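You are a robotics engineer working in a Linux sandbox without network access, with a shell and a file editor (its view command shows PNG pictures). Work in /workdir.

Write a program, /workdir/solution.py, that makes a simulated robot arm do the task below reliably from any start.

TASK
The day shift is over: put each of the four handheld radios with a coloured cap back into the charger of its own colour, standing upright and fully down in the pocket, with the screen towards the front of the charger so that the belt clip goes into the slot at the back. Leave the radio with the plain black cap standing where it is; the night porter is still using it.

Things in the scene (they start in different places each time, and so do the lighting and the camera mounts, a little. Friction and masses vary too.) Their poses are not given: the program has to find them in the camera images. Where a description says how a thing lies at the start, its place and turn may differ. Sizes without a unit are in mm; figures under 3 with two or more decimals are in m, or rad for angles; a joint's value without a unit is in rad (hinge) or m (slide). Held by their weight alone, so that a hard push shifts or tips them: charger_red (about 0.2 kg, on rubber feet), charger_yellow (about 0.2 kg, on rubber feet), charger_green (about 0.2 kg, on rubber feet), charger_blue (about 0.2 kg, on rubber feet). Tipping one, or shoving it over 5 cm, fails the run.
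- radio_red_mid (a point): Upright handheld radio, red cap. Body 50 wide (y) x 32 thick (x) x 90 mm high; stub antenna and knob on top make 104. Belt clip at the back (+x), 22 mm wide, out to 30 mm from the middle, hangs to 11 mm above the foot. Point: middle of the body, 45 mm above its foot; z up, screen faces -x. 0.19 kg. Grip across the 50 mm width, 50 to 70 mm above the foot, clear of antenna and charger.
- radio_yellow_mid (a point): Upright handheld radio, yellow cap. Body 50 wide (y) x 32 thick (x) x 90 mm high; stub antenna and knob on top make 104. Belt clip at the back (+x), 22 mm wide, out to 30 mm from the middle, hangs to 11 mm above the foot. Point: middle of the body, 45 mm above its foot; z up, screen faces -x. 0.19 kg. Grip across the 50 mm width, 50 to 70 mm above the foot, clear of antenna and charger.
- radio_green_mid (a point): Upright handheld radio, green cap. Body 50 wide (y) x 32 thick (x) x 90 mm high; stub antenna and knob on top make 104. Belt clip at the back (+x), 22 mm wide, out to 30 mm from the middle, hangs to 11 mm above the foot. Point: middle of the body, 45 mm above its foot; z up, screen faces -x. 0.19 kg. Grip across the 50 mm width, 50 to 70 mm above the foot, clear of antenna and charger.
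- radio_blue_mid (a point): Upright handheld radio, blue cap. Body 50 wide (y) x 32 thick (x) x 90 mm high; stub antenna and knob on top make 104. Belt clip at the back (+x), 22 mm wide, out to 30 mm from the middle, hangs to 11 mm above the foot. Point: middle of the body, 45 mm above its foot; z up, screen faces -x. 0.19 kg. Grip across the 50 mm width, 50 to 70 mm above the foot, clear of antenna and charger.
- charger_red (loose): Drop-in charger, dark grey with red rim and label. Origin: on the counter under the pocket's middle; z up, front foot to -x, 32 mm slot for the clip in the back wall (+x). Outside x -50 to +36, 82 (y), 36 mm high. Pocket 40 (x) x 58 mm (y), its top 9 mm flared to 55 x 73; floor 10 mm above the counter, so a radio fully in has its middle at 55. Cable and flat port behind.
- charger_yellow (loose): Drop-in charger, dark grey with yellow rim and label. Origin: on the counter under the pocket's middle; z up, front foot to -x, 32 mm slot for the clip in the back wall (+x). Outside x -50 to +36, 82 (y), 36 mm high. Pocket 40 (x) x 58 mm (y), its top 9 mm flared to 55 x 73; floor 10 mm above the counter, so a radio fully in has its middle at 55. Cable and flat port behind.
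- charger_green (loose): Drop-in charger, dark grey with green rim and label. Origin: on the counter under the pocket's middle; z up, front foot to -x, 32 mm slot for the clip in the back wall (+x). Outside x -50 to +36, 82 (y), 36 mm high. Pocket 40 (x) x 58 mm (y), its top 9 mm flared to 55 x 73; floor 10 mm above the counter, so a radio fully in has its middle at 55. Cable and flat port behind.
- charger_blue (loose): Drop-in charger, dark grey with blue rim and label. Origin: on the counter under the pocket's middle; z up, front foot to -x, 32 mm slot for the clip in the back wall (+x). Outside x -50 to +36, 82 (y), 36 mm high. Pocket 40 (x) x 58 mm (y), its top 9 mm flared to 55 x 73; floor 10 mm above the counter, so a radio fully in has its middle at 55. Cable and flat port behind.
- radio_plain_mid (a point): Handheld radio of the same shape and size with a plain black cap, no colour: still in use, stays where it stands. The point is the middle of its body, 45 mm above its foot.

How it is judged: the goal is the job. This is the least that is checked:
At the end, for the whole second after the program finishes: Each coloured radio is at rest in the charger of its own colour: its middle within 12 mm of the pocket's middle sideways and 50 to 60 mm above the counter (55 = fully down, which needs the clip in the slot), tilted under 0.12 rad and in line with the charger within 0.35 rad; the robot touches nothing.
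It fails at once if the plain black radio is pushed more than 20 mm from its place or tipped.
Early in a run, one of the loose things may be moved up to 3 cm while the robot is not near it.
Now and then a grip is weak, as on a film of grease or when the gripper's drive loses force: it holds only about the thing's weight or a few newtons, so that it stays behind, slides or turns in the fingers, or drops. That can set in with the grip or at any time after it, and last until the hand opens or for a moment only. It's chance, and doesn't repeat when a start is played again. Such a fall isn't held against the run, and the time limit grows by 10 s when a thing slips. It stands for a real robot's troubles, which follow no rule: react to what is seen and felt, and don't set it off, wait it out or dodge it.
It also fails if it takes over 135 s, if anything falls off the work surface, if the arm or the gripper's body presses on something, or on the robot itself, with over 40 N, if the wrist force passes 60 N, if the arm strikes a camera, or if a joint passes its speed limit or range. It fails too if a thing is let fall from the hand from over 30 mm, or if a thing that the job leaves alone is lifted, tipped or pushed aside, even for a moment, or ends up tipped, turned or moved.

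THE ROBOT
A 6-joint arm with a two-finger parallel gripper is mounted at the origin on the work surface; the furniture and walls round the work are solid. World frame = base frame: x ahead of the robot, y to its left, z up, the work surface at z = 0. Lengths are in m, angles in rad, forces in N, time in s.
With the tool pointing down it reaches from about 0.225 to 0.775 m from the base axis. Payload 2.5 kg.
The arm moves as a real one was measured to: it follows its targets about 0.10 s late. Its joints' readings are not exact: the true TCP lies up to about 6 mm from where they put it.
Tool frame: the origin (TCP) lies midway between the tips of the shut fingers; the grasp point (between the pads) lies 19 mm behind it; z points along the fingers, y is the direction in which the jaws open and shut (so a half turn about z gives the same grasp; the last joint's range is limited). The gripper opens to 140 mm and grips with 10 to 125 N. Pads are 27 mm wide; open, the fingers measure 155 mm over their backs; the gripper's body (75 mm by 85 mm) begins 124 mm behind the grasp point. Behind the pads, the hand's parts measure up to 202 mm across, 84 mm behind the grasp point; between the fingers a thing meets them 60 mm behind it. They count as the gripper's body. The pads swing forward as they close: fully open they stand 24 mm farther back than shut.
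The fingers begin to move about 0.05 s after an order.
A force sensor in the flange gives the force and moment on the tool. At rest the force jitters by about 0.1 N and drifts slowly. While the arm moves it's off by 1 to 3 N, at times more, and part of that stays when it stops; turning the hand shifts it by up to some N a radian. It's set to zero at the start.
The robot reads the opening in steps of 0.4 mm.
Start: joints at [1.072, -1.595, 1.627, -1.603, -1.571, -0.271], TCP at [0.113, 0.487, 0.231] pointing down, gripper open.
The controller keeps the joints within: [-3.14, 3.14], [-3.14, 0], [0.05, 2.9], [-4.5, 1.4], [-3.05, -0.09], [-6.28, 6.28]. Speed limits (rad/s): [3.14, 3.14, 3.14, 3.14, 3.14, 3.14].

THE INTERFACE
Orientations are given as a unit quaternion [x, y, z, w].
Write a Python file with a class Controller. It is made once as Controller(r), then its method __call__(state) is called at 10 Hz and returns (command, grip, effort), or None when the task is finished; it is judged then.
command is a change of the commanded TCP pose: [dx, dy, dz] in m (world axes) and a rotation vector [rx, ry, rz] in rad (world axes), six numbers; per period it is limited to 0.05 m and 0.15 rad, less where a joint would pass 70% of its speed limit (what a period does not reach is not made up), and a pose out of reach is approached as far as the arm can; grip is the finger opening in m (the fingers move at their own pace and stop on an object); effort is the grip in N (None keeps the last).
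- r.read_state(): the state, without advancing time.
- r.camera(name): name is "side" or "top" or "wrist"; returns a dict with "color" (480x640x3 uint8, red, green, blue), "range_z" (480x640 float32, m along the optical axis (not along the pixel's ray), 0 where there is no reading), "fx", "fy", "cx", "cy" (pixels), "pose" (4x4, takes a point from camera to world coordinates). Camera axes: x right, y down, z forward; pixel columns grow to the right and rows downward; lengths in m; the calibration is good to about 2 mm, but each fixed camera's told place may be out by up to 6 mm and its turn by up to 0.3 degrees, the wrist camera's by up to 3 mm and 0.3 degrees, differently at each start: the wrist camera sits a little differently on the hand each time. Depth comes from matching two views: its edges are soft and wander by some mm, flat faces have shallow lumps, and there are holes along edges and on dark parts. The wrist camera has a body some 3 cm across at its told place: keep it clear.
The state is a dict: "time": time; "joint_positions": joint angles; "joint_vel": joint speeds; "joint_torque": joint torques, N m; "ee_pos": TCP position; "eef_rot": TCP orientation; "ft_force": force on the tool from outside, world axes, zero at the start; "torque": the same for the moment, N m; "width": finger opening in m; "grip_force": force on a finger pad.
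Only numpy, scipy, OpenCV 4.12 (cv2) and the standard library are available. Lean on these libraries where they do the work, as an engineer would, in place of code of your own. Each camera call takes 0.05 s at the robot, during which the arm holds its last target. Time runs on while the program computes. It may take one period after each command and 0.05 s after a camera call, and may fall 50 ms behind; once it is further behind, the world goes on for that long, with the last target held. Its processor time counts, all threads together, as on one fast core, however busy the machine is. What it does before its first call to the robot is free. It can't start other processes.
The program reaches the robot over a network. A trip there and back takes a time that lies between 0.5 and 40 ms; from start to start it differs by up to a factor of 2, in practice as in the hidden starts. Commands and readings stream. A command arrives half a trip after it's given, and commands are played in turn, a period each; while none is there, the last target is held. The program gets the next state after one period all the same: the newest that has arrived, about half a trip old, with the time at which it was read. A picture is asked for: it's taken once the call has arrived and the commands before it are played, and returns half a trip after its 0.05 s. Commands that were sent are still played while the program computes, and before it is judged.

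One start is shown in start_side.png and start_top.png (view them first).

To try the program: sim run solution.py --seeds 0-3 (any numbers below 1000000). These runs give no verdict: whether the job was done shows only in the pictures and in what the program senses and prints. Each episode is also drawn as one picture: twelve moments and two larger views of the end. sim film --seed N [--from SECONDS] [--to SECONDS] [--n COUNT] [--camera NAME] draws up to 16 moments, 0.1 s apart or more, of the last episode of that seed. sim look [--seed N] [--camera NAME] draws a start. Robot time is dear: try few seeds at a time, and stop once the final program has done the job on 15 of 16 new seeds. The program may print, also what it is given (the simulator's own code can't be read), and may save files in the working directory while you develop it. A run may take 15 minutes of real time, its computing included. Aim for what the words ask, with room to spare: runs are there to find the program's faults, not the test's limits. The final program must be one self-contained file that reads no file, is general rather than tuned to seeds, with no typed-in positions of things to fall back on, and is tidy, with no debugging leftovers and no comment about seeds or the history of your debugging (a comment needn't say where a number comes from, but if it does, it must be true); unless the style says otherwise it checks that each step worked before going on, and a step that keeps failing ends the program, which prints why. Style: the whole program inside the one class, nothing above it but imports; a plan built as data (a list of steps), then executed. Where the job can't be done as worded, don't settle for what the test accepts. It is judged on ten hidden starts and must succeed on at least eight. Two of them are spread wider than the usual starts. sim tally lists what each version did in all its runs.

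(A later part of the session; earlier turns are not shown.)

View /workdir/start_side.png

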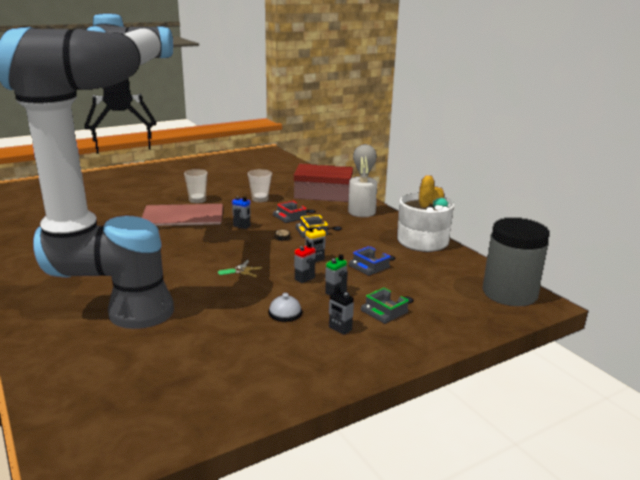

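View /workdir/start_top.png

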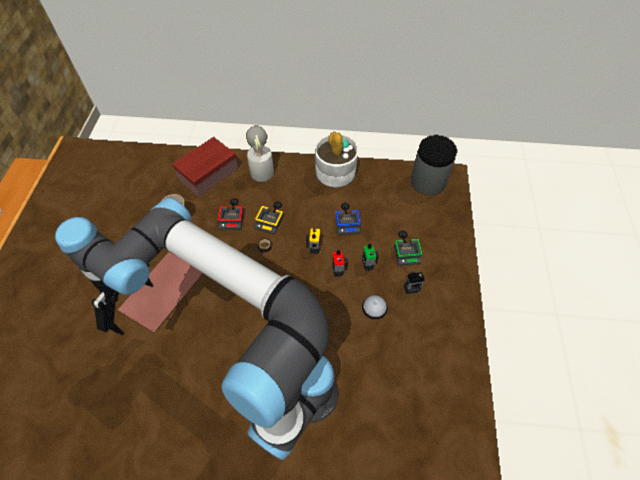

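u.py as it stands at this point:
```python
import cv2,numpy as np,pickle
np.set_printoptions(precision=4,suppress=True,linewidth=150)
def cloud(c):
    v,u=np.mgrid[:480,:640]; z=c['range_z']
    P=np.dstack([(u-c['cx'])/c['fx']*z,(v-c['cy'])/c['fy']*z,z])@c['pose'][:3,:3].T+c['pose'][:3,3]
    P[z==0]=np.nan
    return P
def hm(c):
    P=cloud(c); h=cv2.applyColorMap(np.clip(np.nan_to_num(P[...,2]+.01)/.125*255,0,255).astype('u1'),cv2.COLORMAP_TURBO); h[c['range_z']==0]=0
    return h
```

```bash
cd /workdir; cat > solution.py <<'E'
import itertools
from types import SimpleNamespace

import cv2
import numpy as np
from scipy import ndimage, sparse
from scipy.optimize import least_squares
from scipy.sparse.csgraph import dijkstra
from scipy.spatial.transform import Rotation, Slerp


class Controller:
    """Puts each radio with a coloured cap into the charger of its colour.

    Radios and chargers are found by fitting their shapes to wrist camera pictures. All else is
    an obstacle in a height map. A radio that slips is set down and gripped anew; one that has
    fallen over is stood up first. Poses are 4x4 matrices in the world frame, lengths in m.
    """

    class Setback(Exception):
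        """A step did not work; the message says why."""

    class Blocked(Setback):
        """A radio cannot be gripped for now."""

    PERIOD = 0.1
    MAX_SETBACKS = 7
    STOW_STEPS = ("locate", "pick", "insert", "check")

    # Lower and upper HSV bounds.
    COLOURS = {
        "red": [((0, 140, 50), (5, 255, 255)), ((172, 140, 50), (180, 255, 255))],
        "yellow": [((23, 105, 90), (36, 255, 255)), ((20, 180, 70), (23, 255, 255))],
        "green": [((50, 100, 40), (80, 255, 255))],
        "blue": [((100, 125, 45), (119, 255, 255))],
    }

    # Radio, about the middle of its body: lower and upper corner of each part.
    RADIO_PARTS = np.array([
        [[-16, -25, -45], [16, 25, 45]],    # body
        [[26, -11, -34], [30, 11, 24]],     # clip
        [[14, -10, 14], [28, 10, 23]],      # root of the clip
        [[-6, 6, 43], [6, 18, 59]],         # antenna
        [[-6, -19, 43], [6, -7, 54]],       # knob
    ]) / 1000
    CAP = np.array([[-16, -25, 30], [16, 25, 45]]) / 1000
    EDGE_RADIUS = 0.002
    HALF_HEIGHT = 0.045

    # Charger, about its origin.
    RIM_HALF = np.array([0.032, 0.041])
    RIM_WIDTH = 0.0045
    RIM_HEIGHT = 0.036
    SEAT_HEIGHT = 0.055

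    # Hand.
    EFFORT = 20.0
    PAD_DEPTH = 0.019
    FULL_OPENING = 0.14
    RELEASE_OPENING = 0.068

    # Motion: speeds are (m/s, rad/s).
    FAST = (0.32, 1.4)
    CARRY = (0.2, 1.3)
    NEAR = (0.1, 0.6)
    GENTLE = (0.03, 0.3)
    CREEP = (0.008, 0.1)
    TRAVEL_HEIGHT = 0.14
    CARRY_HEIGHT = 0.055
    TRAVEL_MARGIN = 0.02

    # Height map.
    CELL = 0.004
    MAP_ORIGIN = np.array([-0.1, -0.8])
    MAP_SHAPE = (276, 402)
    TALL = 0.045

    UP = np.array([0.0, 0.0, 1.0])

    # ------------------------------------------------------------------ plan

    def __init__(self, r):
        cv2.setNumThreads(1)
        self.r = r
        self.radio_model = self.sample_radio()
        self.charger_model = self.sample_charger()
        self.grasps = self.list_grasps()
        self.attitudes = self.list_attitudes()
        self.heights = np.zeros(self.MAP_SHAPE, np.float32)
        self.bare = np.zeros(self.MAP_SHAPE, bool)
        cells = np.moveaxis(np.indices(self.MAP_SHAPE), 0, -1)
        self.cell_xy = self.MAP_ORIGIN + (cells + 0.5) * self.CELL
        self.level = 0.0            # height of the counter as last seen under the hand
        self.radios, self.chargers = {}, {}
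        self.stowed = set()
        self.held = None            # colour, pose in the tool frame and look of the held radio
        self.opening = self.FULL_OPENING
        self.state = self.target = self.mount = self.mount_fix = self.rays = None
        self.program = self.execute()

    def __call__(self, state):
        self.state = state
        return next(self.program, None)

    def execute(self):
        """Works through the plan, and rewrites a radio's part of it after a setback."""
        self.target = self.tool_pose()
        plan = [("calibrate", None), ("survey", None)]
        setbacks = dict.fromkeys([None, *self.COLOURS], 0)
        while plan:
            step, colour = plan.pop(0)
            try:
                if step in ("locate", "pick", "insert") and colour in self.stowed:
                    continue
                action = getattr(self, step)
                further = yield from (action(colour) if colour else action())
                plan += further or []
            except self.Setback as why:
                print(f"{self.state['time']:.1f} s, {step} {colour or 'all'}: {why}")
                setbacks[colour] += 1
                if setbacks[colour] > (self.MAX_SETBACKS if colour else 1):
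                    print(f"Giving up: '{step}' keeps failing: {why}")
                    return
                plan = self.replan(plan, step, colour, why)
        print(f"{self.state['time']:.1f} s: all four radios are in their chargers")

    def replan(self, plan, step, colour, why):
        if colour is None:
            return [(step, None)] + plan
        others = [entry for entry in plan if entry[1] != colour]
        again = [(name, colour) for name in self.STOW_STEPS]
        if isinstance(why, self.Blocked):
            return others + again
        if step == "check" or self.held is None:
            # A falling radio may have knocked one that was already in place.
            others += [("check", c) for c in self.stowed - {colour} if ("check", c) not in others]
        self.stowed.discard(colour)
        return [("free_hand", colour)] + again + others

    # ----------------------------------------------------------------- steps

    def calibrate(self):
        """Centres the wrist camera between the open pads and maps the tall things far out."""
        yield from self.settle()
        shot = self.r.camera("wrist")
        self.rays = self.pixel_rays(shot)
        told = np.linalg.inv(self.tool_pose()) @ shot["pose"]
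        x, y, z = self.apply(told, (self.rays * shot["range_z"][..., None])[shot["range_z"] > 0]).T
        on_pads = (abs(x) < 0.008) & (abs(z + 0.055) < 0.02)
        pads = [y[on_pads & (abs(y - side * self.state["width"] / 2) < 0.008)] for side in (-1, 1)]
        offset = np.mean([np.median(pad) for pad in pads]) if min(map(len, pads)) > 50 else 0.0
        self.mount = self.pose([0, -offset, 0]) @ told
        self.mount_fix = np.linalg.inv(told) @ self.mount

        shot = self.r.camera("top")
        depth = shot["range_z"]
        points = self.apply(shot["pose"], (self.pixel_rays(shot) * depth[..., None])[depth > 0])
        far = (np.hypot(*points[:, :2].T) > 0.75) & (points[:, 2] > 0.06) & (points[:, 2] < 0.4)
        np.maximum.at(self.heights, self.cell_of(points[far]), points[far, 2])

    def survey(self):
        """Finds all radios and chargers; returns the steps that stow the radios."""
        self.opening = self.FULL_OPENING
        for count, viewpoint in enumerate(self.survey_poses(), 1):
            yield from self.travel(viewpoint)
            view = self.look()
            for colour in self.COLOURS:
                if colour not in self.chargers:
                    self.find_charger(view, colour)
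                if colour not in self.radios:
                    self.find_radio(view, colour)
            missing = [f"{c} radio" for c in self.COLOURS if c not in self.radios]
            missing += [f"{c} charger" for c in self.COLOURS if c not in self.chargers]
            if count >= 4 and not missing:
                break
        else:
            raise self.Setback("cannot find the " + ", ".join(missing))

        def awkwardness(colour):
            grasp = self.choose_grasp(self.radios[colour])
            return grasp.cost if grasp else np.inf, self.radios[colour][1, 3]

        order = sorted(self.COLOURS, key=awkwardness)
        return [(step, colour) for colour in order for step in self.STOW_STEPS]

    def locate(self, colour):
        """Measures a radio from close by, until a look agrees with the one before."""
        for _ in range(4):
            before = self.radios[colour]
            self.opening = 0.09
            yield from self.travel(self.viewpoint(before))
            view = self.look()
            if not self.find_radio(view, colour):
                yield from self.search(self.find_radio, colour, before)
                continue
            shift, turn = self.difference(before, self.radios[colour])
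            if shift < 0.02 and turn < 0.4:
                if self.is_seated(view, colour):
                    self.stowed.add(colour)
                return
        raise self.Setback("no steady sight of the radio")

    def pick(self, colour):
        """Grips a radio, lifts it a little and makes sure that it came along."""
        radio = self.radios[colour]
        grasp = self.choose_grasp(radio)
        if grasp is None:
            raise self.Blocked("no room for the hand")
        self.opening = grasp.opening
        yield from self.travel(grasp.hover, stop=False)
        yield from self.follow([grasp.hover, self.shifted(grasp.pose, 0.012 * grasp.back)],
                               self.NEAR, limit=14)
        if (yield from self.follow([grasp.pose], self.GENTLE, limit=7)):
            raise self.Setback("the fingers met something on the way down")
        yield from self.settle()
        yield from self.move_fingers(0.0)
        if abs(self.state["width"] - grasp.width) > 0.008:
            raise self.Setback(f"the fingers shut to {self.state['width'] * 1000:.0f} mm")

        expected = np.linalg.inv(self.target) @ radio
        self.held = SimpleNamespace(colour=colour, pose=expected, cap=None)
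        self.erase(radio)
        axis = radio[:3, 2] if radio[2, 2] > 0.8 else self.UP
        yield from self.follow([self.shifted(self.target, 0.015 * axis)], self.NEAR)
        yield from self.settle()
        self.measure_held(self.look())
        if self.held.pose[2, 3] - expected[2, 3] > 0.007:
            yield from self.follow([grasp.pose], self.GENTLE, limit=4)
            yield from self.release()
            raise self.Setback("the radio stayed behind")

    def insert(self, colour):
        """Carries the held radio to its charger, lines it up by sight and lowers it in."""
        self.seat_pose(colour)
        for stand_off in (0.04, 0.09):
            charger = self.chargers[colour]
            above = self.shifted(self.seat_pose(colour), -stand_off * charger[:3, 0])
            yield from self.travel(above, calm_near=charger)
            view = self.look()
            self.measure_held(view)
            if self.find_charger(view, colour):
                break
        else:
            del self.chargers[colour]
            raise self.Setback("the charger is not where it was")

        for _ in range(4):
            yield from self.travel(self.seat_pose(colour), calm_near=self.chargers[colour])
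            view = self.look()
            self.measure_held(view)
            self.find_charger(view, colour)
            seat = self.seat_pose(colour)
            _, turn = self.difference(seat, self.target)
            if np.linalg.norm((seat - self.target)[:2, 3]) < 0.005 and turn < 0.08:
                break
        else:
            raise self.Setback("the radio does not stay lined up")

        yield from self.lower(seat, self.RIM_HEIGHT - 0.005)
        view = self.look()
        self.measure_held(view)
        if self.radios[colour][2, 3] - view.level(seat) > self.SEAT_HEIGHT + 0.008:
            raise self.Setback("the radio is caught on the charger")
        yield from self.release()

    def check(self, colour):
        """Makes sure by sight that a radio stands fully down in its charger."""
        self.stowed.discard(colour)
        yield from self.locate(colour)
        if colour not in self.stowed:
            raise self.Setback("the radio is not seated")

    def free_hand(self, colour):
        """Leaves the hand empty and clear; a radio still in it is put on the counter."""
        if self.held:
            yield from self.settle()
            try:
                self.measure_held(self.look())
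            except self.Setback as why:
                print(f"{self.state['time']:.1f} s, free_hand {colour}: {why}")
        if self.held and not self.is_standing(self.radios[colour], self.level):
            radio = self.choose_resting_place()
            yield from self.travel(radio @ np.linalg.inv(self.held.pose), watch=False)
            view = self.look()
            self.measure_held(view)
            if radio[2, 2] > 0.9:
                radio[2, 3] = view.level(radio) + self.HALF_HEIGHT
            yield from self.lower(radio @ np.linalg.inv(self.held.pose), 0.008)
            self.radios[colour] = radio
        yield from self.release()
        if colour not in self.chargers:
            yield from self.search(self.find_charger, colour, self.target)

    # ---------------------------------------------------------- parts of steps

    def search(self, find, colour, last_seen):
        """Looks for a thing, first from high above where it was and then everywhere."""
        self.opening = self.FULL_OPENING
        x, y = last_seen[:2, 3]
        nearby = [self.overview(np.clip(np.hypot(x, y) + step, 0.32, 0.62), np.arctan2(y, x), 0.26)
                  for step in (-0.05, -0.16)]
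        for viewpoint in nearby + self.survey_poses():
            yield from self.travel(viewpoint)
            if find(self.look(), colour):
                return
        raise self.Setback("not to be seen anywhere")

    def lower(self, goal, slow_zone):
        """Lowers the held radio until it touches down, slowly over the last stretch."""
        above = goal.copy()
        above[2, 3] = self.target[2, 3]
        rest = self.state["ft_force"]
        stages = [([above, self.shifted(goal, slow_zone * self.UP)], self.NEAR, 10),
                  ([self.shifted(goal, 0.002 * self.UP)], self.GENTLE, 5),
                  ([self.shifted(goal, -0.004 * self.UP)], self.CREEP, 3)]
        for path, speed, limit in stages:
            if (yield from self.follow(path, speed, limit=limit, rest=rest)):
                break
        yield from self.settle()

    def release(self):
        """Opens the hand and draws it up and clear."""
        self.held = None
        gripping = self.state["width"] > 0.025
        if gripping:
            yield from self.move_fingers(max(self.opening, self.RELEASE_OPENING))
        rise = max(self.TRAVEL_HEIGHT - self.target[2, 3], 0.03)
        back = self.way_back(self.target) if gripping else self.UP
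        yield from self.follow([self.shifted(self.target, rise * back / back[2])], self.CARRY)

    def seat_pose(self, colour):
        """The tool pose at which the held radio is fully down in its charger."""
        charger = self.chargers[colour]
        seat = self.shifted(charger, self.SEAT_HEIGHT * self.UP) @ np.linalg.inv(self.held.pose)
        across = abs(self.held.pose[1, 1]) > 0.9
        if not (across and seat[2, 2] < -np.cos(0.45) and self.arm_posture(seat[None]).ok[0]
                and seat[2, 3] - charger[2, 3] > self.RIM_HEIGHT):
            raise self.Setback("the radio needs a fresh grip to go into the charger")
        return seat

    def is_standing(self, radio, level):
        return radio[2, 2] > np.cos(0.13) and abs(radio[2, 3] - level - self.HALF_HEIGHT) < 0.005

    def is_seated(self, view, colour):
        radio = self.radios[colour]
        if np.linalg.norm((radio - self.chargers[colour])[:2, 3]) > 0.06:
            return False
        self.find_charger(view, colour)
        inside = np.linalg.inv(self.chargers[colour]) @ radio
        return (np.hypot(*inside[:2, 3]) < 0.009 and inside[0, 0] > np.cos(0.3)
                and inside[2, 2] > np.cos(0.1)
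                and abs(radio[2, 3] - view.level(radio) - self.SEAT_HEIGHT) < 0.0035)

    # ------------------------------------------------------- choice of poses

    def overview(self, radius, bearing, height):
        place = [radius * np.cos(bearing), radius * np.sin(bearing), height]
        return self.pose(place, Rotation.from_euler("ZYX", [bearing, -0.1, np.pi]))

    def survey_poses(self):
        """Four views of the middle of the arm's reach, then its inner and outer parts."""
        rings = [(0.5, (0.7, 0.23, -0.23, -0.7)), (0.33, (-1.0, -0.35, 0.35, 1.0)),
                 (0.62, (1.0, 0.5, 0.0, -0.5, -1.0))]
        return [self.overview(radius, bearing, 0.35) for radius, ring in rings for bearing in ring]

    def viewpoint(self, radio):
        """A tool pose that shows a radio just beyond the fingertips."""
        x, y, z = radio[:3, 3]
        if radio[2, 2] > 0.9:
            heading, stand_off = np.arctan2(radio[1, 0], radio[0, 0]), 0.03
        else:
            heading, stand_off = np.arctan2(y, x), 0.06
        place = [x - stand_off * np.cos(heading), y - stand_off * np.sin(heading),
                 self.TRAVEL_HEIGHT]
        return self.pose(place, Rotation.from_euler("ZX", [heading, np.pi]))

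    def list_grasps(self):
        """Tool poses in the radio's frame, the most useful first."""
        grasps = []
        # Turn about the radio's axis, middle and width of what the pads span, cost.
        sides = [(0, 0.0, 0.05, 0.0), (180, 0.0, 0.05, 0.5), (90, 0.007, 0.046, 2.0),
                 (270, 0.007, 0.046, 2.0)]
        leans = [0, 15, -15, 30, -30, 45, -45, 60, -60, 75, -75, 90, -90, 110, -110]
        for (turn, middle, width, cost), lean, height, shallow, play in itertools.product(
                sides, leans, (0.013, 0.002, 0.024, -0.012), (0, 0.006, 0.012, 0.018),
                (0.024, 0.013)):
            attitude = Rotation.from_euler("ZYX", [turn, lean, 180], degrees=True)
            pose = self.pose([middle, 0, height], attitude)
            pose = self.shifted(pose, (self.PAD_DEPTH - shallow) * pose[:3, 2])
            deepest = -((self.radio_model.corners - pose[:3, 3]) @ pose[:3, 2]).min()
            if deepest - self.PAD_DEPTH > 0.056:
                continue
            best_height = 0.013 if abs(lean) < 30 else 0.002
            cost += (abs(lean) / 15 + 4 * (abs(lean) > 60) + 40 * abs(height - best_height)
                     + 30 * shallow + 0.3 * (play < 0.02))
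            grasps.append(SimpleNamespace(pose=pose, width=width, opening=width + play, cost=cost))
        return sorted(grasps, key=lambda grasp: grasp.cost)

    def choose_grasp(self, radio):
        """The best grasp that the arm reaches and for which there is room, or None."""
        others = np.where(self.cells_of_radio(radio), np.float32(0), self.heights)
        tight, roomy = self.widened(others, 0.004), self.widened(others, 0.008)
        poses = radio @ np.array([grasp.pose for grasp in self.grasps])
        usable = (poses[:, 2, 2] < -np.cos(0.85)) & (abs(poses[:, 2, 1]) < 0.65)
        usable[usable] = self.arm_posture(poses[usable]).ok
        hands = {opening: self.hand_points(opening) for opening in {g.opening for g in self.grasps}}
        for grasp, pose in itertools.compress(zip(self.grasps, poses), usable):
            back = self.way_back(pose)
            way = np.array([self.shifted(pose, step * back) for step in (0, 0.03, 0.075)])
            heights = roomy if grasp.opening - grasp.width > 0.02 else tight
            if (self.clearance(way, hands[grasp.opening], heights).min() > 0.001
                    and self.route(way[-1], loaded=False) is not None):
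                return SimpleNamespace(pose=pose, hover=way[-1], back=back, width=grasp.width,
                                       opening=grasp.opening, cost=grasp.cost)
        return None

    def way_back(self, tool):
        """The steepest way up that keeps the pads in their planes."""
        back = self.UP - tool[2, 1] * tool[:3, 1]
        return back / np.linalg.norm(back)

    def choose_resting_place(self):
        """A pose on the bare counter for the held radio: upright if the grip allows it, and
        otherwise lying where there is room for a better grip."""
        radio = self.target @ self.held.pose
        upright = self.held.pose[2, 2] < -np.cos(1.15)
        if upright:
            attitude = self.levelled(radio, 2)
        else:
            attitude = self.levelled(radio, int(np.argmax(abs(radio[2, :2]))))
        height = self.level - attitude.apply(self.radio_model.corners)[:, 2].min()
        leaning = self.held.pose[2, 2] > -np.cos(0.45)

        to_clutter, to_tall = (field[::4, ::4].ravel() for field in self.free_space())
        spots = self.cell_xy[::4, ::4].reshape(-1, 2)
        radius = np.hypot(*spots.T)
        good = ((to_clutter > (0.042 if upright else 0.07)) & (to_tall > 0.06)
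                & (radius > 0.36) & (radius < 0.66))
        cost = np.linalg.norm(spots - radio[:2, 3], axis=1)
        cost += 2 * np.maximum((0.16 if leaning else 0.09) - to_tall, 0)
        spots, cost = spots[good], cost[good]
        turns = np.arange(-5, 7) * np.pi / 6
        options = sorted((cost[i] + 0.05 * abs(turn), i, turn)
                         for i in np.argsort(cost)[:120:3] for turn in turns)
        heights, hand = self.widened(self.heights, 0.012), self.hand_points(0.08)
        for _, i, turn in options:
            place = self.pose([*spots[i], height], Rotation.from_euler("z", turn) * attitude)
            if not upright and abs(place[:2, 2] @ spots[i]) > 0.3 * np.hypot(*spots[i]):
                continue
            tool = place @ np.linalg.inv(self.held.pose)
            if (self.arm_posture(tool[None]).ok[0]
                    and self.clearance(tool[None], hand, heights)[0] > -0.002
                    and self.route(tool, loaded=False) is not None):
                return place
        raise self.Setback("no free place to put the radio down")

    # ---------------------------------------------------------------- motion

    def command(self, pose):
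        change = np.r_[pose[:3, 3] - self.target[:3, 3],
                       Rotation.from_matrix(pose[:3, :3] @ self.target[:3, :3].T).as_rotvec()]
        self.target = pose
        return change, self.opening, self.EFFORT

    def settle(self):
        for _ in range(10):
            yield self.command(self.target)
            if abs(self.state["joint_vel"]).max() < 0.02:
                break
        shift, turn = self.difference(self.target, self.tool_pose())
        if shift > 0.006 or turn > 0.03:
            self.target = self.tool_pose()

    def move_fingers(self, opening):
        self.opening = opening
        for count in range(15):
            before = self.state["width"]
            yield self.command(self.target)
            if count >= 2 and abs(self.state["width"] - before) < 0.0005:
                return

    def follow(self, path, speed, limit=None, rest=None, watch=None):
        """Moves smoothly through poses. Returns True if a force above the limit stopped it."""
        path = np.array([self.target, *path])
        places, attitudes = path[:, :3, 3], Rotation.from_matrix(path[:, :3, :3])
        lasts = np.hypot(np.linalg.norm(np.diff(places, axis=0), axis=1) / speed[0],
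                         (attitudes[1:] * attitudes[:-1].inv()).magnitude() / speed[1])
        times = np.r_[0, np.cumsum(lasts + 1e-6)]
        ticks = np.linspace(0, times[-1], int(np.ceil(times[-1] / self.PERIOD)) + 1)
        window = 3 if speed[0] > self.GENTLE[0] else 1
        track = np.column_stack([np.interp(ticks, times, axis) for axis in places.T] + [ticks])
        track = np.pad(track, ((0, window - 1), (0, 0)), "edge")
        track = ndimage.uniform_filter1d(track, window, axis=0, mode="nearest",
                                         origin=(window - 1) // 2)[1:]
        turning = Slerp(times, attitudes)(np.clip(track[:, 3], 0, times[-1]))
        rest = self.state["ft_force"] if rest is None else rest
        for count, (place, attitude) in enumerate(zip(track[:, :3], turning), 1):
            yield self.command(self.pose(place, attitude))
            if limit and np.linalg.norm(self.state["ft_force"] - rest) > limit:
                yield self.command(self.tool_pose())
                return True
            if self.held and self.state["width"] < 0.02:
                self.lose_held()
            if watch and count % 3 == 0 and count < len(track) - 2 and watch():
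                return False
        return False

    def travel(self, goal, stop=True, watch=True, calm_near=None):
        """Moves to the goal, or as close above it as is clear. A held radio is watched on the
        way; a slip is a setback unless the hand is already close to the pose calm_near."""
        path = self.route(goal, loaded=self.held is not None)
        if path is None:
            raise self.Setback("the way leads out of the arm's reach")

        def slipped():
            cap = self.cap_in_camera(self.r.camera("wrist"))
            if np.linalg.norm(cap - self.held.cap) < 0.004:
                return False
            if np.linalg.norm((self.target - calm_near)[:2, 3]) > 0.08:
                raise self.Setback("the radio slips in the fingers")
            return True

        if (yield from self.follow(path, self.CARRY if self.held else self.FAST, limit=30,
                                   watch=slipped if self.held and watch else None)):
            raise self.Setback("the hand ran into something")
        if stop:
            yield from self.settle()

    def route(self, goal, loaded):
        """Tool poses from here to above the goal, clear of the map; None if out of reach."""
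        start = self.target
        line = np.array([start[:2, 3], goal[:2, 3]])
        if loaded and np.linalg.norm(line[1] - line[0]) > 0.06:
            line = self.detour(*line)
        along = np.r_[0, np.cumsum(np.linalg.norm(np.diff(line, axis=0), axis=1) + 1e-9)]

        # The turn about the vertical goes the long way if the last joint's range demands it.
        first, last = Rotation.from_matrix(start[:3, :3]), Rotation.from_matrix(goal[:3, :3])
        _, _, qz, qw = (last * first.inv()).as_quat(canonical=True)
        spin = 2 * np.arctan2(qz, qw)
        swing = np.diff(self.arm_posture(np.array([start, goal])).bearing)[0]
        if abs(self.state["joint_positions"][5] + swing - spin) > 5.6:
            spin -= 2 * np.pi * np.sign(spin)
        tilt = (Rotation.from_euler("z", -spin) * last * first.inv()).as_rotvec()
        extent = np.hypot(along[-1], 0.1 * np.hypot(spin, np.linalg.norm(tilt)))
        share = np.linspace(0, 1, int(extent / 0.008) + 2)

        path = np.tile(np.eye(4), (len(share), 1, 1))
        path[:, :3, :3] = (Rotation.from_rotvec(np.outer(share * spin, self.UP))
                           * Rotation.from_rotvec(np.outer(share, tilt)) * first).as_matrix()
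        for axis in (0, 1):
            path[:, axis, 3] = np.interp(share * along[-1], along, line[:, axis])
        points = self.hand_points(0.06 if self.held else max(self.opening, 0.09))
        if self.held:
            load = self.apply(self.held.pose, self.radio_model.points[::4])
            points = np.vstack([points, load])
            lowest = self.level + self.CARRY_HEIGHT - (path[:, 2, :3] @ load.T).min(axis=1)
        else:
            lowest = np.maximum(start[2, 3] + share * (goal - start)[2, 3], self.TRAVEL_HEIGHT - 0.02)
        room = self.clearance(path, points, self.widened(self.heights, 0.012))
        needed = np.maximum(lowest, self.TRAVEL_MARGIN - room)
        path[:, 2, 3] = (needed - extent * abs(share[:, None] - share)).max(axis=1)
        return path if self.arm_posture(path[1:]).ok.all() else None

    def detour(self, start, goal):
        """A line over the counter that keeps a carried radio away from other things."""
        to_clutter, to_tall = (field[1::3, 1::3] for field in self.free_space())
        places = self.cell_xy[1::3, 1::3].reshape(-1, 2)
        cost = (1 + 1.5 * np.exp(-(to_clutter / 0.04) ** 2) + 8 * (to_tall < 0.055)
                + 10 * np.exp(-to_tall / 0.04)).ravel() + 50 * (np.hypot(*places.T) < 0.3)
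        rows, columns = to_tall.shape
        index = np.arange(cost.size).reshape(rows, columns)[2:-2, 2:-2].ravel()
        hops = [(0, 1), (1, 0), (1, 1), (1, -1), (1, 2), (2, 1), (1, -2), (2, -1)]
        tails = np.tile(index, len(hops))
        heads = np.concatenate([index + i * columns + j for i, j in hops])
        lengths = np.repeat([np.hypot(*hop) for hop in hops], len(index))
        graph = sparse.csr_matrix((lengths * (cost[tails] + cost[heads]), (tails, heads)),
                                  shape=(cost.size, cost.size))
        node, end = (np.linalg.norm(places - p, axis=1).argmin() for p in (start, goal))
        _, towards = dijkstra(graph, directed=False, indices=end, return_predecessors=True)
        line = [start]
        while towards[node] not in (end, -9999):
            node = towards[node]
            line.append(places[node])
        line = ndimage.gaussian_filter1d(np.array(line + [goal]), 1.0, axis=0, mode="nearest")
        return np.vstack([start, line[1:-1], goal])

    def arm_posture(self, tools):
        """Where the arm's wrist is for tool poses, and whether it takes them comfortably."""
        pointing = tools[:, :3, 2]
        wrist = tools[:, :3, 3] - 0.3434 * pointing
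        radius = np.maximum(np.hypot(wrist[:, 0], wrist[:, 1]), 0.134)
        bearing = np.arctan2(wrist[:, 1], wrist[:, 0]) - np.arcsin(0.1333 / radius)
        ahead = np.column_stack([np.cos(bearing), np.sin(bearing), 0 * bearing])
        left = np.cross(self.UP, ahead)
        link = np.cross(pointing, left)
        sine = np.linalg.norm(link, axis=1)
        inner_wrist = wrist - 0.0997 * link / np.maximum(sine, 1e-6)[:, None]
        reach = (inner_wrist * ahead).sum(axis=1)
        stretch = np.hypot(reach, inner_wrist[:, 2] - 0.1625)
        camera = tools[:, :3] @ self.mount[:, 3] - inner_wrist
        camera -= np.clip((camera * left).sum(axis=1), -0.2, 0)[:, None] * left
        ok = ((reach > 0.11) & (stretch > 0.25) & (stretch < 0.795) & (sine > 0.55)
              & (np.linalg.norm(camera, axis=1) > 0.095))
        joints = np.stack([wrist, inner_wrist, inner_wrist - 0.13 * left], axis=1)
        return SimpleNamespace(ok=ok, bearing=bearing, joints=joints)

    # ------------------------------------------------------------ height map

    def cell_of(self, points):
        cells = ((points[..., :2] - self.MAP_ORIGIN) / self.CELL).astype(int)
        return tuple(np.clip(cells[..., i], 0, self.MAP_SHAPE[i] - 1) for i in (0, 1))

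    def widened(self, heights, margin):
        size = 2 * round(margin / self.CELL) + 1
        return cv2.dilate(heights, cv2.getStructuringElement(cv2.MORPH_ELLIPSE, (size, size)))

    def free_space(self):
        """Distances to the nearest cell that is not bare counter, and to the nearest tall one."""
        bare = cv2.medianBlur(self.bare.astype(np.uint8), 3)
        low = (self.heights < self.TALL).astype(np.uint8)
        return [cv2.distanceTransform(free, cv2.DIST_L2, 5) * self.CELL for free in (bare, low)]

    def clearance(self, tools, points, heights):
        """For each tool pose, the least height of the tool's points and the wrist over the map."""
        world = points @ tools[:, :3, :3].transpose(0, 2, 1) + tools[:, None, :3, 3]
        underside = np.array([[x, y, -0.06] for x in (-0.05, 0, 0.05) for y in (-0.05, 0, 0.05)])
        arm = (self.arm_posture(tools).joints[:, :, None] + underside).reshape(len(tools), -1, 3)
        world = np.concatenate([world, arm], axis=1)
        floor = self.level + np.maximum(heights[self.cell_of(world)], 0.004)
        return (world[..., 2] - floor).min(axis=1)

    def cells_of_radio(self, radio):
        near = np.abs(self.cell_xy - radio[:2, 3]).max(axis=-1) < 0.09
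        tops = np.column_stack([self.cell_xy[near], self.heights[near] + self.level])
        near[near] = self.radio_distance(self.apply(np.linalg.inv(radio), tops)) < 0.009
        return near

    def erase(self, radio):
        """Takes a radio that is being lifted off the map."""
        cells = self.cells_of_radio(radio)
        standing = self.is_standing(radio, self.level)
        self.heights[cells] = 0
        self.bare[cells] = standing

    def update_map(self, view):
        raised = np.nonzero(self.heights > 0.008)
        tops = np.column_stack([self.cell_xy[raised], self.heights[raised] + self.level - 0.003])
        depth, pixel, shown = self.project(view, self.apply(np.linalg.inv(view.pose), tops))
        gone = shown & (view.depth[pixel] > depth + 0.012)
        self.heights[raised[0][gone], raised[1][gone]] = 0

        usable = (view.clean & ~view.hand)[::2, ::2]
        points, height = view.points[::2, ::2][usable], view.height[::2, ::2][usable]
        hsv = view.hsv[::2, ::2][usable].astype(np.int16)
        if self.held:
            own = self.apply(np.linalg.inv(view.tool), points)
            other = (np.linalg.norm(own - self.held.pose[:3, 3], axis=1) > 0.12) | (height < 0.04)
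            points, height, hsv = points[other], height[other], hsv[other]
        flat = abs(height) < 0.005
        if flat.any():
            tint = abs(hsv - np.median(hsv[flat][::8], axis=0))
            flat &= (tint[:, 0] < 6) & (tint[:, 1] < 50)
        cells = self.cell_of(points)
        np.maximum.at(self.heights, cells, np.where(flat, np.float32(0), height))
        self.bare[cells] = True
        self.bare[cells[0][~flat], cells[1][~flat]] = False

    # ------------------------------------------------------------ perception

    def look(self):
        """Takes a wrist picture, works out its points and the counter's plane, and maps them."""
        shot = self.r.camera("wrist")
        view = SimpleNamespace(pose=shot["pose"] @ self.mount_fix, shot=shot,
                               focal=np.array([shot["fx"], shot["fy"]]),
                               centre=np.array([shot["cx"], shot["cy"]]))
        view.tool = view.pose @ np.linalg.inv(self.mount)
        view.hsv = cv2.cvtColor(shot["color"], cv2.COLOR_RGB2HSV)
        view.depth = depth = cv2.medianBlur(shot["range_z"], 3)
        patch = np.ones((5, 5), np.uint8)
        view.nearest = cv2.erode(np.where(depth > 0, depth, np.float32(9)), patch)
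        view.clean = (depth > 0) & (cv2.dilate(depth, patch) - view.nearest < 0.026 * depth)
        in_camera = self.rays * depth[..., None]
        view.points = cv2.transform(in_camera, view.pose[:3])
        x, y, z = cv2.split(cv2.transform(in_camera, self.mount[:3]))
        beside = abs(y) > self.state["width"] / 2 - 0.002
        view.hand = (abs(x) < 0.03) & (abs(y) < 0.11) & (z < 0.008) & (beside | (z < -0.08))

        ground = view.points[::8, ::8][view.clean[::8, ::8]].astype(float)
        design = np.column_stack([ground[:, :2], np.ones(len(ground))])
        plane = np.array([0, 0, self.level])
        for band in (0.015, 0.005, 0.003):
            near = abs(design @ plane - ground[:, 2]) < band
            if near.sum() > 100:
                plane = np.linalg.lstsq(design[near], ground[near, 2], rcond=None)[0]
        view.height = cv2.transform(view.points, np.array([[-plane[0], -plane[1], 1, -plane[2]]]))
        view.level = lambda pose: plane[:2] @ pose[:2, 3] + plane[2]
        self.level = view.level(view.tool)
        self.update_map(view)
        return view

    def colour_mask(self, hsv, colour):
        return sum(cv2.inRange(hsv, *bounds) // 255 for bounds in self.COLOURS[colour]) > 0

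    def project(self, view, in_camera):
        """Depths, pixels (rows, columns) and whether these lie in the picture."""
        depth = np.maximum(in_camera[..., 2], 0.01)
        u, v = (np.rint(in_camera[..., i] / depth * view.focal[i] + view.centre[i]).astype(int)
                for i in (0, 1))
        rows, columns = view.depth.shape
        shown = (u >= 0) & (u < columns) & (v >= 0) & (v < rows)
        return depth, (v * shown, u * shown), shown

    def find_radio(self, view, colour):
        """Notes the pose of a radio on the counter if the picture shows it."""
        radio = self.fit_radio(view, colour, self.attitudes)
        if radio is None:
            return False
        if self.is_standing(radio, view.level(radio)):
            radio = self.turned_about_cap(radio, self.levelled(radio, 2))
        self.radios[colour] = radio
        return True

    def measure_held(self, view):
        """Measures how the radio sits in the fingers, where it can only slide and pitch."""
        held = self.held
        if self.state["width"] < 0.02:
            self.lose_held()
        before = Rotation.from_matrix(held.pose[:3, :3])
        pitched = Rotation.from_rotvec(np.outer(np.arange(-9, 10) * 0.17, [0, 1, 0])) * before
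        radio = self.fit_radio(view, held.colour, view.tool[:3, :3] @ pitched.as_matrix())
        if radio is None:
            if self.state["grip_force"] < 0.2:
                self.lose_held()
            raise self.Setback("the radio in the hand cannot be made out")
        pose = np.linalg.inv(view.tool) @ radio
        if np.linalg.norm(pose[:3, 3] + self.PAD_DEPTH * self.UP) > 0.095:
            self.lose_held()
        pitch = (Rotation.from_matrix(pose[:3, :3]) * before.inv()).as_rotvec()[1]
        change = Rotation.from_euler("y", pitch if abs(pitch) > 0.06 else 0.0)
        held.pose = self.turned_about_cap(pose, change * before)
        held.cap = self.cap_in_camera(view.shot)
        self.radios[held.colour] = view.tool @ held.pose

    def lose_held(self):
        self.radios[self.held.colour] = self.tool_pose() @ self.held.pose
        self.held = None
        raise self.Setback("the radio has dropped")

    def cap_in_camera(self, shot):
        """The middle of what shows of the held radio's cap: a quick measure of slip."""
        colour, depth = shot["color"][::2, ::2], shot["range_z"][::2, ::2]
        mask = self.colour_mask(cv2.cvtColor(colour, cv2.COLOR_RGB2HSV), self.held.colour)
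        mask &= (depth > 0) & (depth < 0.255)
        if mask.sum() < 30:
            return np.zeros(3)
        return self.rays[::2, ::2][mask].mean(axis=0) * np.median(depth[mask])

    def fit_radio(self, view, colour, attitudes):
        """The pose of the radio whose cap has the colour, tried from the attitudes, or None."""
        mask = self.colour_mask(view.hsv, colour)
        solid = mask & view.clean & (view.height > 0.006) & ~view.hand
        count, labels = cv2.connectedComponents(solid.astype(np.uint8))
        labels, points = labels[solid], view.points[solid]
        areas = np.bincount(labels, (view.depth[solid] / view.focal[0]) ** 2, count)
        blobs = [points[labels == i] for i in np.nonzero((areas > 1.2e-4) & (areas < 3.5e-3))[0]]
        model = self.radio_model
        for blob in sorted(blobs, key=lambda blob: -blob[:, 2].mean()):
            middle = blob.mean(axis=0)
            if not self.held and middle[2] - self.level > 0.14:
                continue
            # Each attitude is placed so that the visible part of its cap lies on the blob.
            facing = (view.pose[:3, 3] - middle) @ attitudes @ model.normals[model.coloured].T
            facing = np.maximum(facing, 1e-9)
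            cap = facing @ model.points[model.coloured] / facing.sum(axis=1, keepdims=True)
            poses = np.tile(np.eye(4), (len(attitudes), 1, 1))
            poses[:, :3, :3] = attitudes
            poses[:, :3, 3] = middle - np.einsum("nij,nj->ni", attitudes, cap)
            lowest = (poses[:, 2, :3] @ model.corners.T).min(axis=1) + poses[:, 2, 3] - self.level
            poses = poses[(lowest > -0.015) & (lowest < (1.0 if self.held else 0.045))]
            if not len(poses):
                continue
            hits, misses = self.radio_evidence(view, mask, poses, 0.008, 3)
            best = None
            for i in np.argsort(misses - hits)[:3]:
                if hits[i] < 1.5 * misses[i]:
                    break
                fits = [self.refine_radio(view, mask, poses[i])]
                if not self.held:
                    fits.append(fits[0] @ np.diag([-1.0, -1.0, 1.0, 1.0]))
                for fit, hit, miss in zip(fits, *self.radio_evidence(view, mask, np.array(fits))):
                    if best is None or hit - miss > best.hit - best.miss:
                        best = SimpleNamespace(pose=fit, hit=hit, miss=miss)
                if best.miss < 0.08 * best.hit:
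                    break
            if best and best.hit > 0.3 and best.miss < 0.25 * best.hit:
                return best.pose
        return None

    def radio_evidence(self, view, mask, poses, tolerance=0.004, stride=1):
        """For each pose, the shares of the radio's facing surface that the picture confirms
        and contradicts; the rest is hidden."""
        model = self.radio_model
        seen = (np.linalg.inv(view.pose) @ poses).astype(np.float32)
        turn = seen[:, :3, :3].transpose(0, 2, 1)
        points = model.points[::stride] @ turn + seen[:, None, :3, 3]
        depth, pixel, shown = self.project(view, points)
        facing = -np.einsum("nki,nki->nk", model.normals[::stride] @ turn, points) / depth
        weight = np.where(facing > 0.35, facing, 0)
        gap = view.depth[pixel] - depth
        judged = shown & (gap > -tolerance)
        hit = judged & (gap < tolerance) & (mask[pixel] == model.coloured[::stride])
        total = weight.sum(axis=1)
        return (weight * hit).sum(axis=1) / total, (weight * (judged & ~hit)).sum(axis=1) / total

    def refine_radio(self, view, mask, pose):
        """Fits the radio's surface to the depth points and its cap to the coloured outline."""
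        usable = (view.clean & ~view.hand & (view.height > 0.006))[::2, ::2]
        points = view.points[::2, ::2][usable]
        rows, columns = np.nonzero(mask & (view.nearest < 9))
        rays = self.rays[rows, columns]
        coloured = self.apply(view.pose, rays * view.nearest[rows, columns, None])
        angles = np.linspace(0, 2 * np.pi, 24, endpoint=False)
        directions = np.array([np.cos(angles), np.sin(angles)])
        rounding = 0.003
        corners = np.array(list(itertools.product(*(self.CAP + [[rounding], [-rounding]]).T)))
        points = points[np.linalg.norm(points - pose[:3, 3], axis=1) < 0.09]
        to_camera = np.linalg.inv(view.pose)
        for gate in (0.009, 0.004):
            to_radio = np.linalg.inv(pose)
            near = points[abs(self.radio_distance(self.apply(to_radio, points))) < gate]
            near = self.apply(to_radio, near[::len(near) // 300 + 1])
            on_cap = self.box_distance(self.apply(to_radio, coloured), self.CAP) < gate + 0.004
            if len(near) < 20 or on_cap.sum() < 20:
                break
            outline = (cv2.convexHull(rays[on_cap, :2].copy())[:, 0] @ directions).max(axis=0)
            start = pose

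            def misfit(change):
                moved = self.pose(change[:3] / 1000, Rotation.from_rotvec(change[3:] / 40))
                surface = self.radio_distance((near - moved[:3, 3]) @ moved[:3, :3])
                cap = self.apply(to_camera @ start @ moved, corners)
                edge = (cap[:, :2] / cap[:, 2:] @ directions).max(axis=0)
                edge = (edge - outline) * cap[:, 2].mean() + rounding
                return 1000 * np.r_[surface, np.tile(edge, 4), change * 2e-4]

            change = least_squares(misfit, np.zeros(6), loss="soft_l1", f_scale=0.7,
                                   ftol=1e-3, max_nfev=12).x
            pose = start @ self.pose(change[:3] / 1000, Rotation.from_rotvec(change[3:] / 40))
        return pose

    def find_charger(self, view, colour):
        """Notes the pose of a charger if the picture shows enough of its coloured rim."""
        mask = self.colour_mask(view.hsv, colour)
        top = cv2.dilate(np.where(view.depth > 0, view.height, np.float32(0)), np.ones((3, 3)))
        rim = mask & (top > 0.025) & (top < 0.046)
        if rim.sum() < 60:
            return False
        eye, rays = view.pose[:3, 3], self.rays[rim] @ view.pose[:3, :3].T
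        known = self.chargers.get(colour)
        count, labels = cv2.connectedComponents(cv2.dilate(rim.astype(np.uint8), np.ones((25, 25))))
        labels = labels[rim]
        best = None
        for label in np.argsort(-np.bincount(labels))[:min(count - 1, 3)]:
            middle = view.points[rim][labels == label]
            middle = np.median(middle, axis=0) if known is None else known[:3, 3]
            level = view.level(self.pose(middle))
            flat = eye[:2] + rays[:, :2] * (level + self.RIM_HEIGHT - eye[2]) / rays[:, 2:]
            flat = flat[np.linalg.norm(flat - middle[:2], axis=1) < 0.1]
            if len(flat) < 60:
                continue
            guesses = self.rim_guesses(flat, known)
            scores = [self.charger_evidence(view, mask, guess, level)[0] for guess in guesses]
            fit = self.refine_rim(flat, guesses[int(np.argmax(scores))])
            score, agreement = self.charger_evidence(view, mask, fit, level)
            if agreement > 0.85 and score > (0.7 if known is None else 0.3):
                best = self.pose([*fit[:2], level], Rotation.from_euler("z", fit[2]))
            if best is not None or known is not None:
                break
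        if best is not None:
            self.chargers[colour] = best
        return best is not None

    def rim_guesses(self, flat, known):
        """Places and headings that put a corner of the rim on a corner of the points' box."""
        box = cv2.minAreaRect(flat.astype(np.float32))
        guesses = []
        for quarter, corner in itertools.product(range(4), cv2.boxPoints(box)):
            heading = np.radians(box[2] + 90 * quarter)
            axes = Rotation.from_euler("z", heading).as_matrix()[:2, :2]
            inward = np.sign((box[0] - corner) @ axes) * self.RIM_HALF
            guesses.append([*(corner + axes @ inward), heading])
        if known is not None:
            heading = np.arctan2(known[1, 0], known[0, 0])
            guesses = [guess for guess in guesses if np.cos(guess[2] - heading) > 0.7]
            guesses.append([*known[:2, 3], heading])
        return guesses

    def refine_rim(self, flat, guess):
        flat = flat[::len(flat) // 400 + 1]

        def misfit(fit):
            cos, sin = np.cos(fit[2]), np.sin(fit[2])
            local = abs((flat - fit[:2]) @ np.array([[cos, -sin], [sin, cos]]))
            return (local - self.RIM_HALF + self.RIM_WIDTH / 2).max(axis=1) * 1000

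        return least_squares(misfit, guess, loss="cauchy", f_scale=3.0,
                             x_scale=[0.001, 0.001, 0.03], max_nfev=20).x

    def charger_evidence(self, view, mask, fit, level):
        """The net share of the charger's colour pattern that the picture confirms, and the
        share that agrees of what is not hidden."""
        model = self.charger_model
        pose = self.pose([*fit[:2], level], Rotation.from_euler("z", fit[2]))
        depth, pixel, shown = self.project(
            view, self.apply(np.linalg.inv(view.pose) @ pose, model.points))
        judged = shown & (view.depth[pixel] > depth - 0.012)
        hits = (judged & (mask[pixel] == model.coloured)).sum()
        return (2 * hits - judged.sum()) / len(judged), hits / max(judged.sum(), 1)

    # ---------------------------------------------------------------- shapes

    def sample_radio(self):
        points, normals = [], []
        for part in self.RADIO_PARTS:
            for axis, side in itertools.product(range(3), (0, 1)):
                low, high = part[0] + 0.002, part[1] - 0.002
                low[axis] = high[axis] = part[side, axis]
                face = self.grid(low, high, 0.005)
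                points.append(face)
                normals.append(np.tile(np.eye(3)[axis] * (2 * side - 1), (len(face), 1)))
        points, normals = np.vstack(points), np.vstack(normals)
        outer = self.radio_distance(points + 0.002 * normals) > 0.001
        points, normals = points[outer].astype(np.float32), normals[outer].astype(np.float32)
        corners = np.array([c for part in self.RADIO_PARTS for c in itertools.product(*part.T)])
        coloured = self.box_distance(points, self.CAP) < 0.001
        return SimpleNamespace(points=points, normals=normals, corners=corners, coloured=coloured)

    def sample_charger(self):
        """Points on the rim and the label, which are coloured, and in the slot and pocket."""
        (x, y), z = self.RIM_HALF - self.RIM_WIDTH / 2, self.RIM_HEIGHT
        coloured = [([-x, -y, z], [-x, y, z]), ([-x, -y, z], [x, -y, z]), ([-x, y, z], [x, y, z]),
                    ([x, -y, z], [x, -0.019, z]), ([x, 0.019, z], [x, y, z]),
                    ([-0.043, -0.017, 0.017], [-0.04, 0.009, 0.017])]
        plain = [([x, -0.012, z], [x, 0.012, z]), ([-0.01, -0.02, z], [-0.01, 0.02, z])]
        parts = [self.grid(low, high, 0.004) for low, high in coloured + plain]
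        flags = [np.full(len(part), i < len(coloured)) for i, part in enumerate(parts)]
        return SimpleNamespace(points=np.vstack(parts), coloured=np.concatenate(flags))

    def hand_points(self, opening):
        """Points that outline the hand and its camera, in the tool frame."""
        inner = opening / 2
        fingers = [self.grid([-0.0135, inner, -0.075], [0.0135, inner + 0.0075, -0.003], 0.012),
                   self.grid([-0.019, inner, -0.143], [0.019, inner + 0.034, -0.075], 0.02)]
        camera = self.mount[:3, 3]
        return np.vstack(fingers + [finger * [1, -1, 1] for finger in fingers] + [
            self.grid([-0.04, -0.06, -0.28], [0.04, 0.06, -0.143], 0.035),
            self.grid(camera - 0.025, camera + 0.025, 0.025)])

    @staticmethod
    def list_attitudes():
        """Ways in which a radio may stand, lean or lie."""
        angles = [(heading, 0, 0) for heading in range(0, 360, 10)]
        angles += itertools.product(range(0, 360, 20), (20, 45, 70, 90, 112), range(0, 360, 45))
        return Rotation.from_euler("ZYZ", angles, degrees=True).as_matrix()

    def radio_distance(self, points):
        return self.box_distance(points[:, None], self.RADIO_PARTS).min(axis=1)

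    def box_distance(self, points, box):
        """Signed distance to boxes with rounded edges."""
        low, high = box[..., 0, :], box[..., 1, :]
        beyond = np.maximum(low - points, points - high) + self.EDGE_RADIUS
        return (np.linalg.norm(np.maximum(beyond, 0), axis=-1)
                + np.minimum(beyond.max(axis=-1), 0) - self.EDGE_RADIUS)

    # -------------------------------------------------------------- geometry

    def tool_pose(self):
        return self.pose(self.state["ee_pos"], Rotation.from_quat(self.state["eef_rot"]))

    def levelled(self, pose, axis):
        """The nearest attitude in which the given axis is vertical (a radio's z points up)."""
        vertical = self.UP if axis == 2 else self.UP * np.sign(pose[2, axis])
        return (Rotation.align_vectors([vertical], [pose[:3, axis]])[0]
                * Rotation.from_matrix(pose[:3, :3]))

    def turned_about_cap(self, radio, attitude):
        top = self.HALF_HEIGHT * self.UP
        return self.pose(self.apply(radio, top) - attitude.apply(top), attitude)

    @staticmethod
    def pose(place, attitude=None):
        pose = np.eye(4)
        pose[:3, 3] = place
        if attitude is not None:
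            pose[:3, :3] = attitude.as_matrix()
        return pose

    @staticmethod
    def shifted(pose, offset):
        pose = pose.copy()
        pose[:3, 3] += offset
        return pose

    @staticmethod
    def apply(pose, points):
        return points @ pose[:3, :3].T + pose[:3, 3]

    @staticmethod
    def difference(a, b):
        return (np.linalg.norm((a - b)[:3, 3]),
                Rotation.from_matrix(a[:3, :3].T @ b[:3, :3]).magnitude())

    @staticmethod
    def grid(low, high, step):
        axes = [np.linspace(a, b, int(np.ceil((b - a) / step - 1e-6)) + 1)
                for a, b in zip(low, high)]
        return np.stack(np.meshgrid(*axes), axis=-1).reshape(-1, 3)

    @staticmethod
    def pixel_rays(shot):
        v, u = np.indices(shot["range_z"].shape)
        return np.dstack([(u - shot["cx"]) / shot["fx"], (v - shot["cy"]) / shot["fy"],
                          np.ones(u.shape)]).astype(np.float32)
E
cat > off.py <<'E'
from u import *
import time, solution
from types import SimpleNamespace as NS
from scipy.spatial.transform import Rotation as R
class Fake:
    def camera(s,n): return s.shots[n]
def make(D):
    r=Fake(); c=solution.Controller(r); r.shots=D; c.state=D['log'][0]; c.target=c.tool_pose()
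    for _ in c.calibrate(): pass
    return c,r
def fmt(T): return f"{np.round(T[:3,3]*1000,1)} ypr {np.round(R.from_matrix(T[:3,:3]).as_euler('ZYX',degrees=True),1)}"
if __name__=='__main__':
    D=pickle.load(open('d/ex1.pk','rb')); c,r=make(D); print(c.mount_fix[:3,3], len(c.grasps), len(c.radio_model.points))
    E=pickle.load(open('d/ex2.pk','rb'))
    ev=c.radio_evidence
    for k,sh,st in [(f'w{i}',D[f'w{i}'],D[f's{i}']) for i in range(6)]+[(k,E[k],E[k]['st']) for k in 'abcdefghijk']:
        r.shots={'wrist':sh}; c.state=st; t=time.process_time(); v=c.look(); print(k,'look',round(time.process_time()-t,3))
        for col in c.COLOURS:
            c.chargers={}
            t=time.process_time(); a=c.find_charger(v,col); t1=time.process_time(); 
            if a: print('  charger',col,fmt(c.chargers[col]),round(t1-t,3))
            p=c.fit_radio(v,col,c.attitudes); t2=time.process_time()
            if p is not None: print('  radio',col,fmt(p),np.ravel(ev(v,c.colour_mask(v.hsv,col),p[None])),round(t2-t1,3))
            elif t2-t1>.03: print('  none',col,round(t2-t1,3))
        if k in 'defgh':
            c.held=NS(colour='blue',pose=c.pose([0,0,-.005],R.from_euler('x',np.pi)))
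            p=c.fit_radio(v,'blue',(v.tool@c.held.pose)[None,:3,:3]); print('  raw',fmt(np.linalg.inv(v.tool)@p))
            c.measure_held(v); print('  held',fmt(c.held.pose),c.held.cap); c.held=None
E
OMP_NUM_THREADS=1 OPENBLAS_NUM_THREADS=1 python3 off.py
```

```text
[ 0.0022 -0.     -0.    ] 1776 1052
w0 look 0.033
  charger red [503.7 338.6  -4.2] ypr [10.1  0.   0. ] 0.011
  none red 0.129
  none yellow 0.047
  none blue 0.092
w1 look 0.028
  none yellow 0.105
  charger green [ 592.9 -103.7   -5.2] ypr [12.4  0.   0. ] 0.009
  radio blue [455.5 111.1  42. ] ypr [75.9  0.7  0.2] [0.6428 0.1396] 0.101
w2 look 0.018
  none yellow 0.108
  none green 0.096
  none blue 0.099
w3 look 0.019
  none green 0.192
w4 look 0.021
  none yellow 0.134
  radio blue [455.1 110.5  42.1] ypr [76.1  0.8  0.5] [0.5642 0.1281] 0.112
w5 look 0.018
  charger red [503.  338.   -3.6] ypr [10.1  0.   0. ] 0.009
  radio blue [458.3 108.9  40.9] ypr [76.1  0.7  1. ] [0.773 0.173] 0.115
a look 0.018
  none blue 0.116
b look 0.018
  none yellow 0.205
  none blue 0.117
c look 0.021
  radio blue [459.6 106.4  41.9] ypr [75.4 -0.1  0.1] [0.7142 0.1385] 0.107
d look 0.017
  radio blue [454.3 108.2  42. ] ypr [73.7  0.4  0.5] [0.7444 0.08  ] 0.094
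  raw [-4.7 -0.7 -1.7] ypr [   0.8   -0.4 -179.4]
  held [-4.4 -0.2 -1.7] ypr [  0.   0. 180.] [-0.0185  0.0317  0.1896]
e look 0.02
  none yellow 0.114
  raw [-4.5 -0.6 -1.7] ypr [   0.3   -0.2 -179.4]
  held [-4.3 -0.2 -1.7] ypr [  0.   0. 180.] [-0.0183  0.0318  0.1896]
f look 0.018
  charger red [505.5 336.7  -4. ] ypr [10.2  0.   0. ] 0.01
  raw [-4.5 -0.5 -1.7] ypr [   0.5    0.  -179.7]
  held [-4.5 -0.2 -1.7] ypr [  0.   0. 180.] [-0.0184  0.0317  0.1896]
g look 0.018
  raw [-4.5 -0.5 -1.6] ypr [   0.2   -0.  -179.5]
  held [-4.5 -0.1 -1.6] ypr [  0.   0. 180.] [-0.0185  0.0317  0.1897]
h look 0.018
  radio blue [499.5 340.   52. ] ypr [ 9.9 -0.9  0.5] [0.7631 0.0896] 0.123
  raw [-3.8 -0.9 -1.6] ypr [   0.3    0.6 -179.2]
  held [-4.4 -0.1 -1.6] ypr [  0.   0. 180.] [-0.0184  0.0318  0.1896]
i look 0.018
  none red 0.105
  none blue 0.113
j look 0.018
  none red 0.043
  none yellow 0.104
  radio blue [424.1 124.9  12.5] ypr [-38.6 -88.4  34.3] [0.6532 0.1423] 0.085
k look 0.018
  none red 0.144
  radio blue [426.5 125.   12.5] ypr [-42.9 -88.8  37.3] [0.6904 0.1167] 0.093
```

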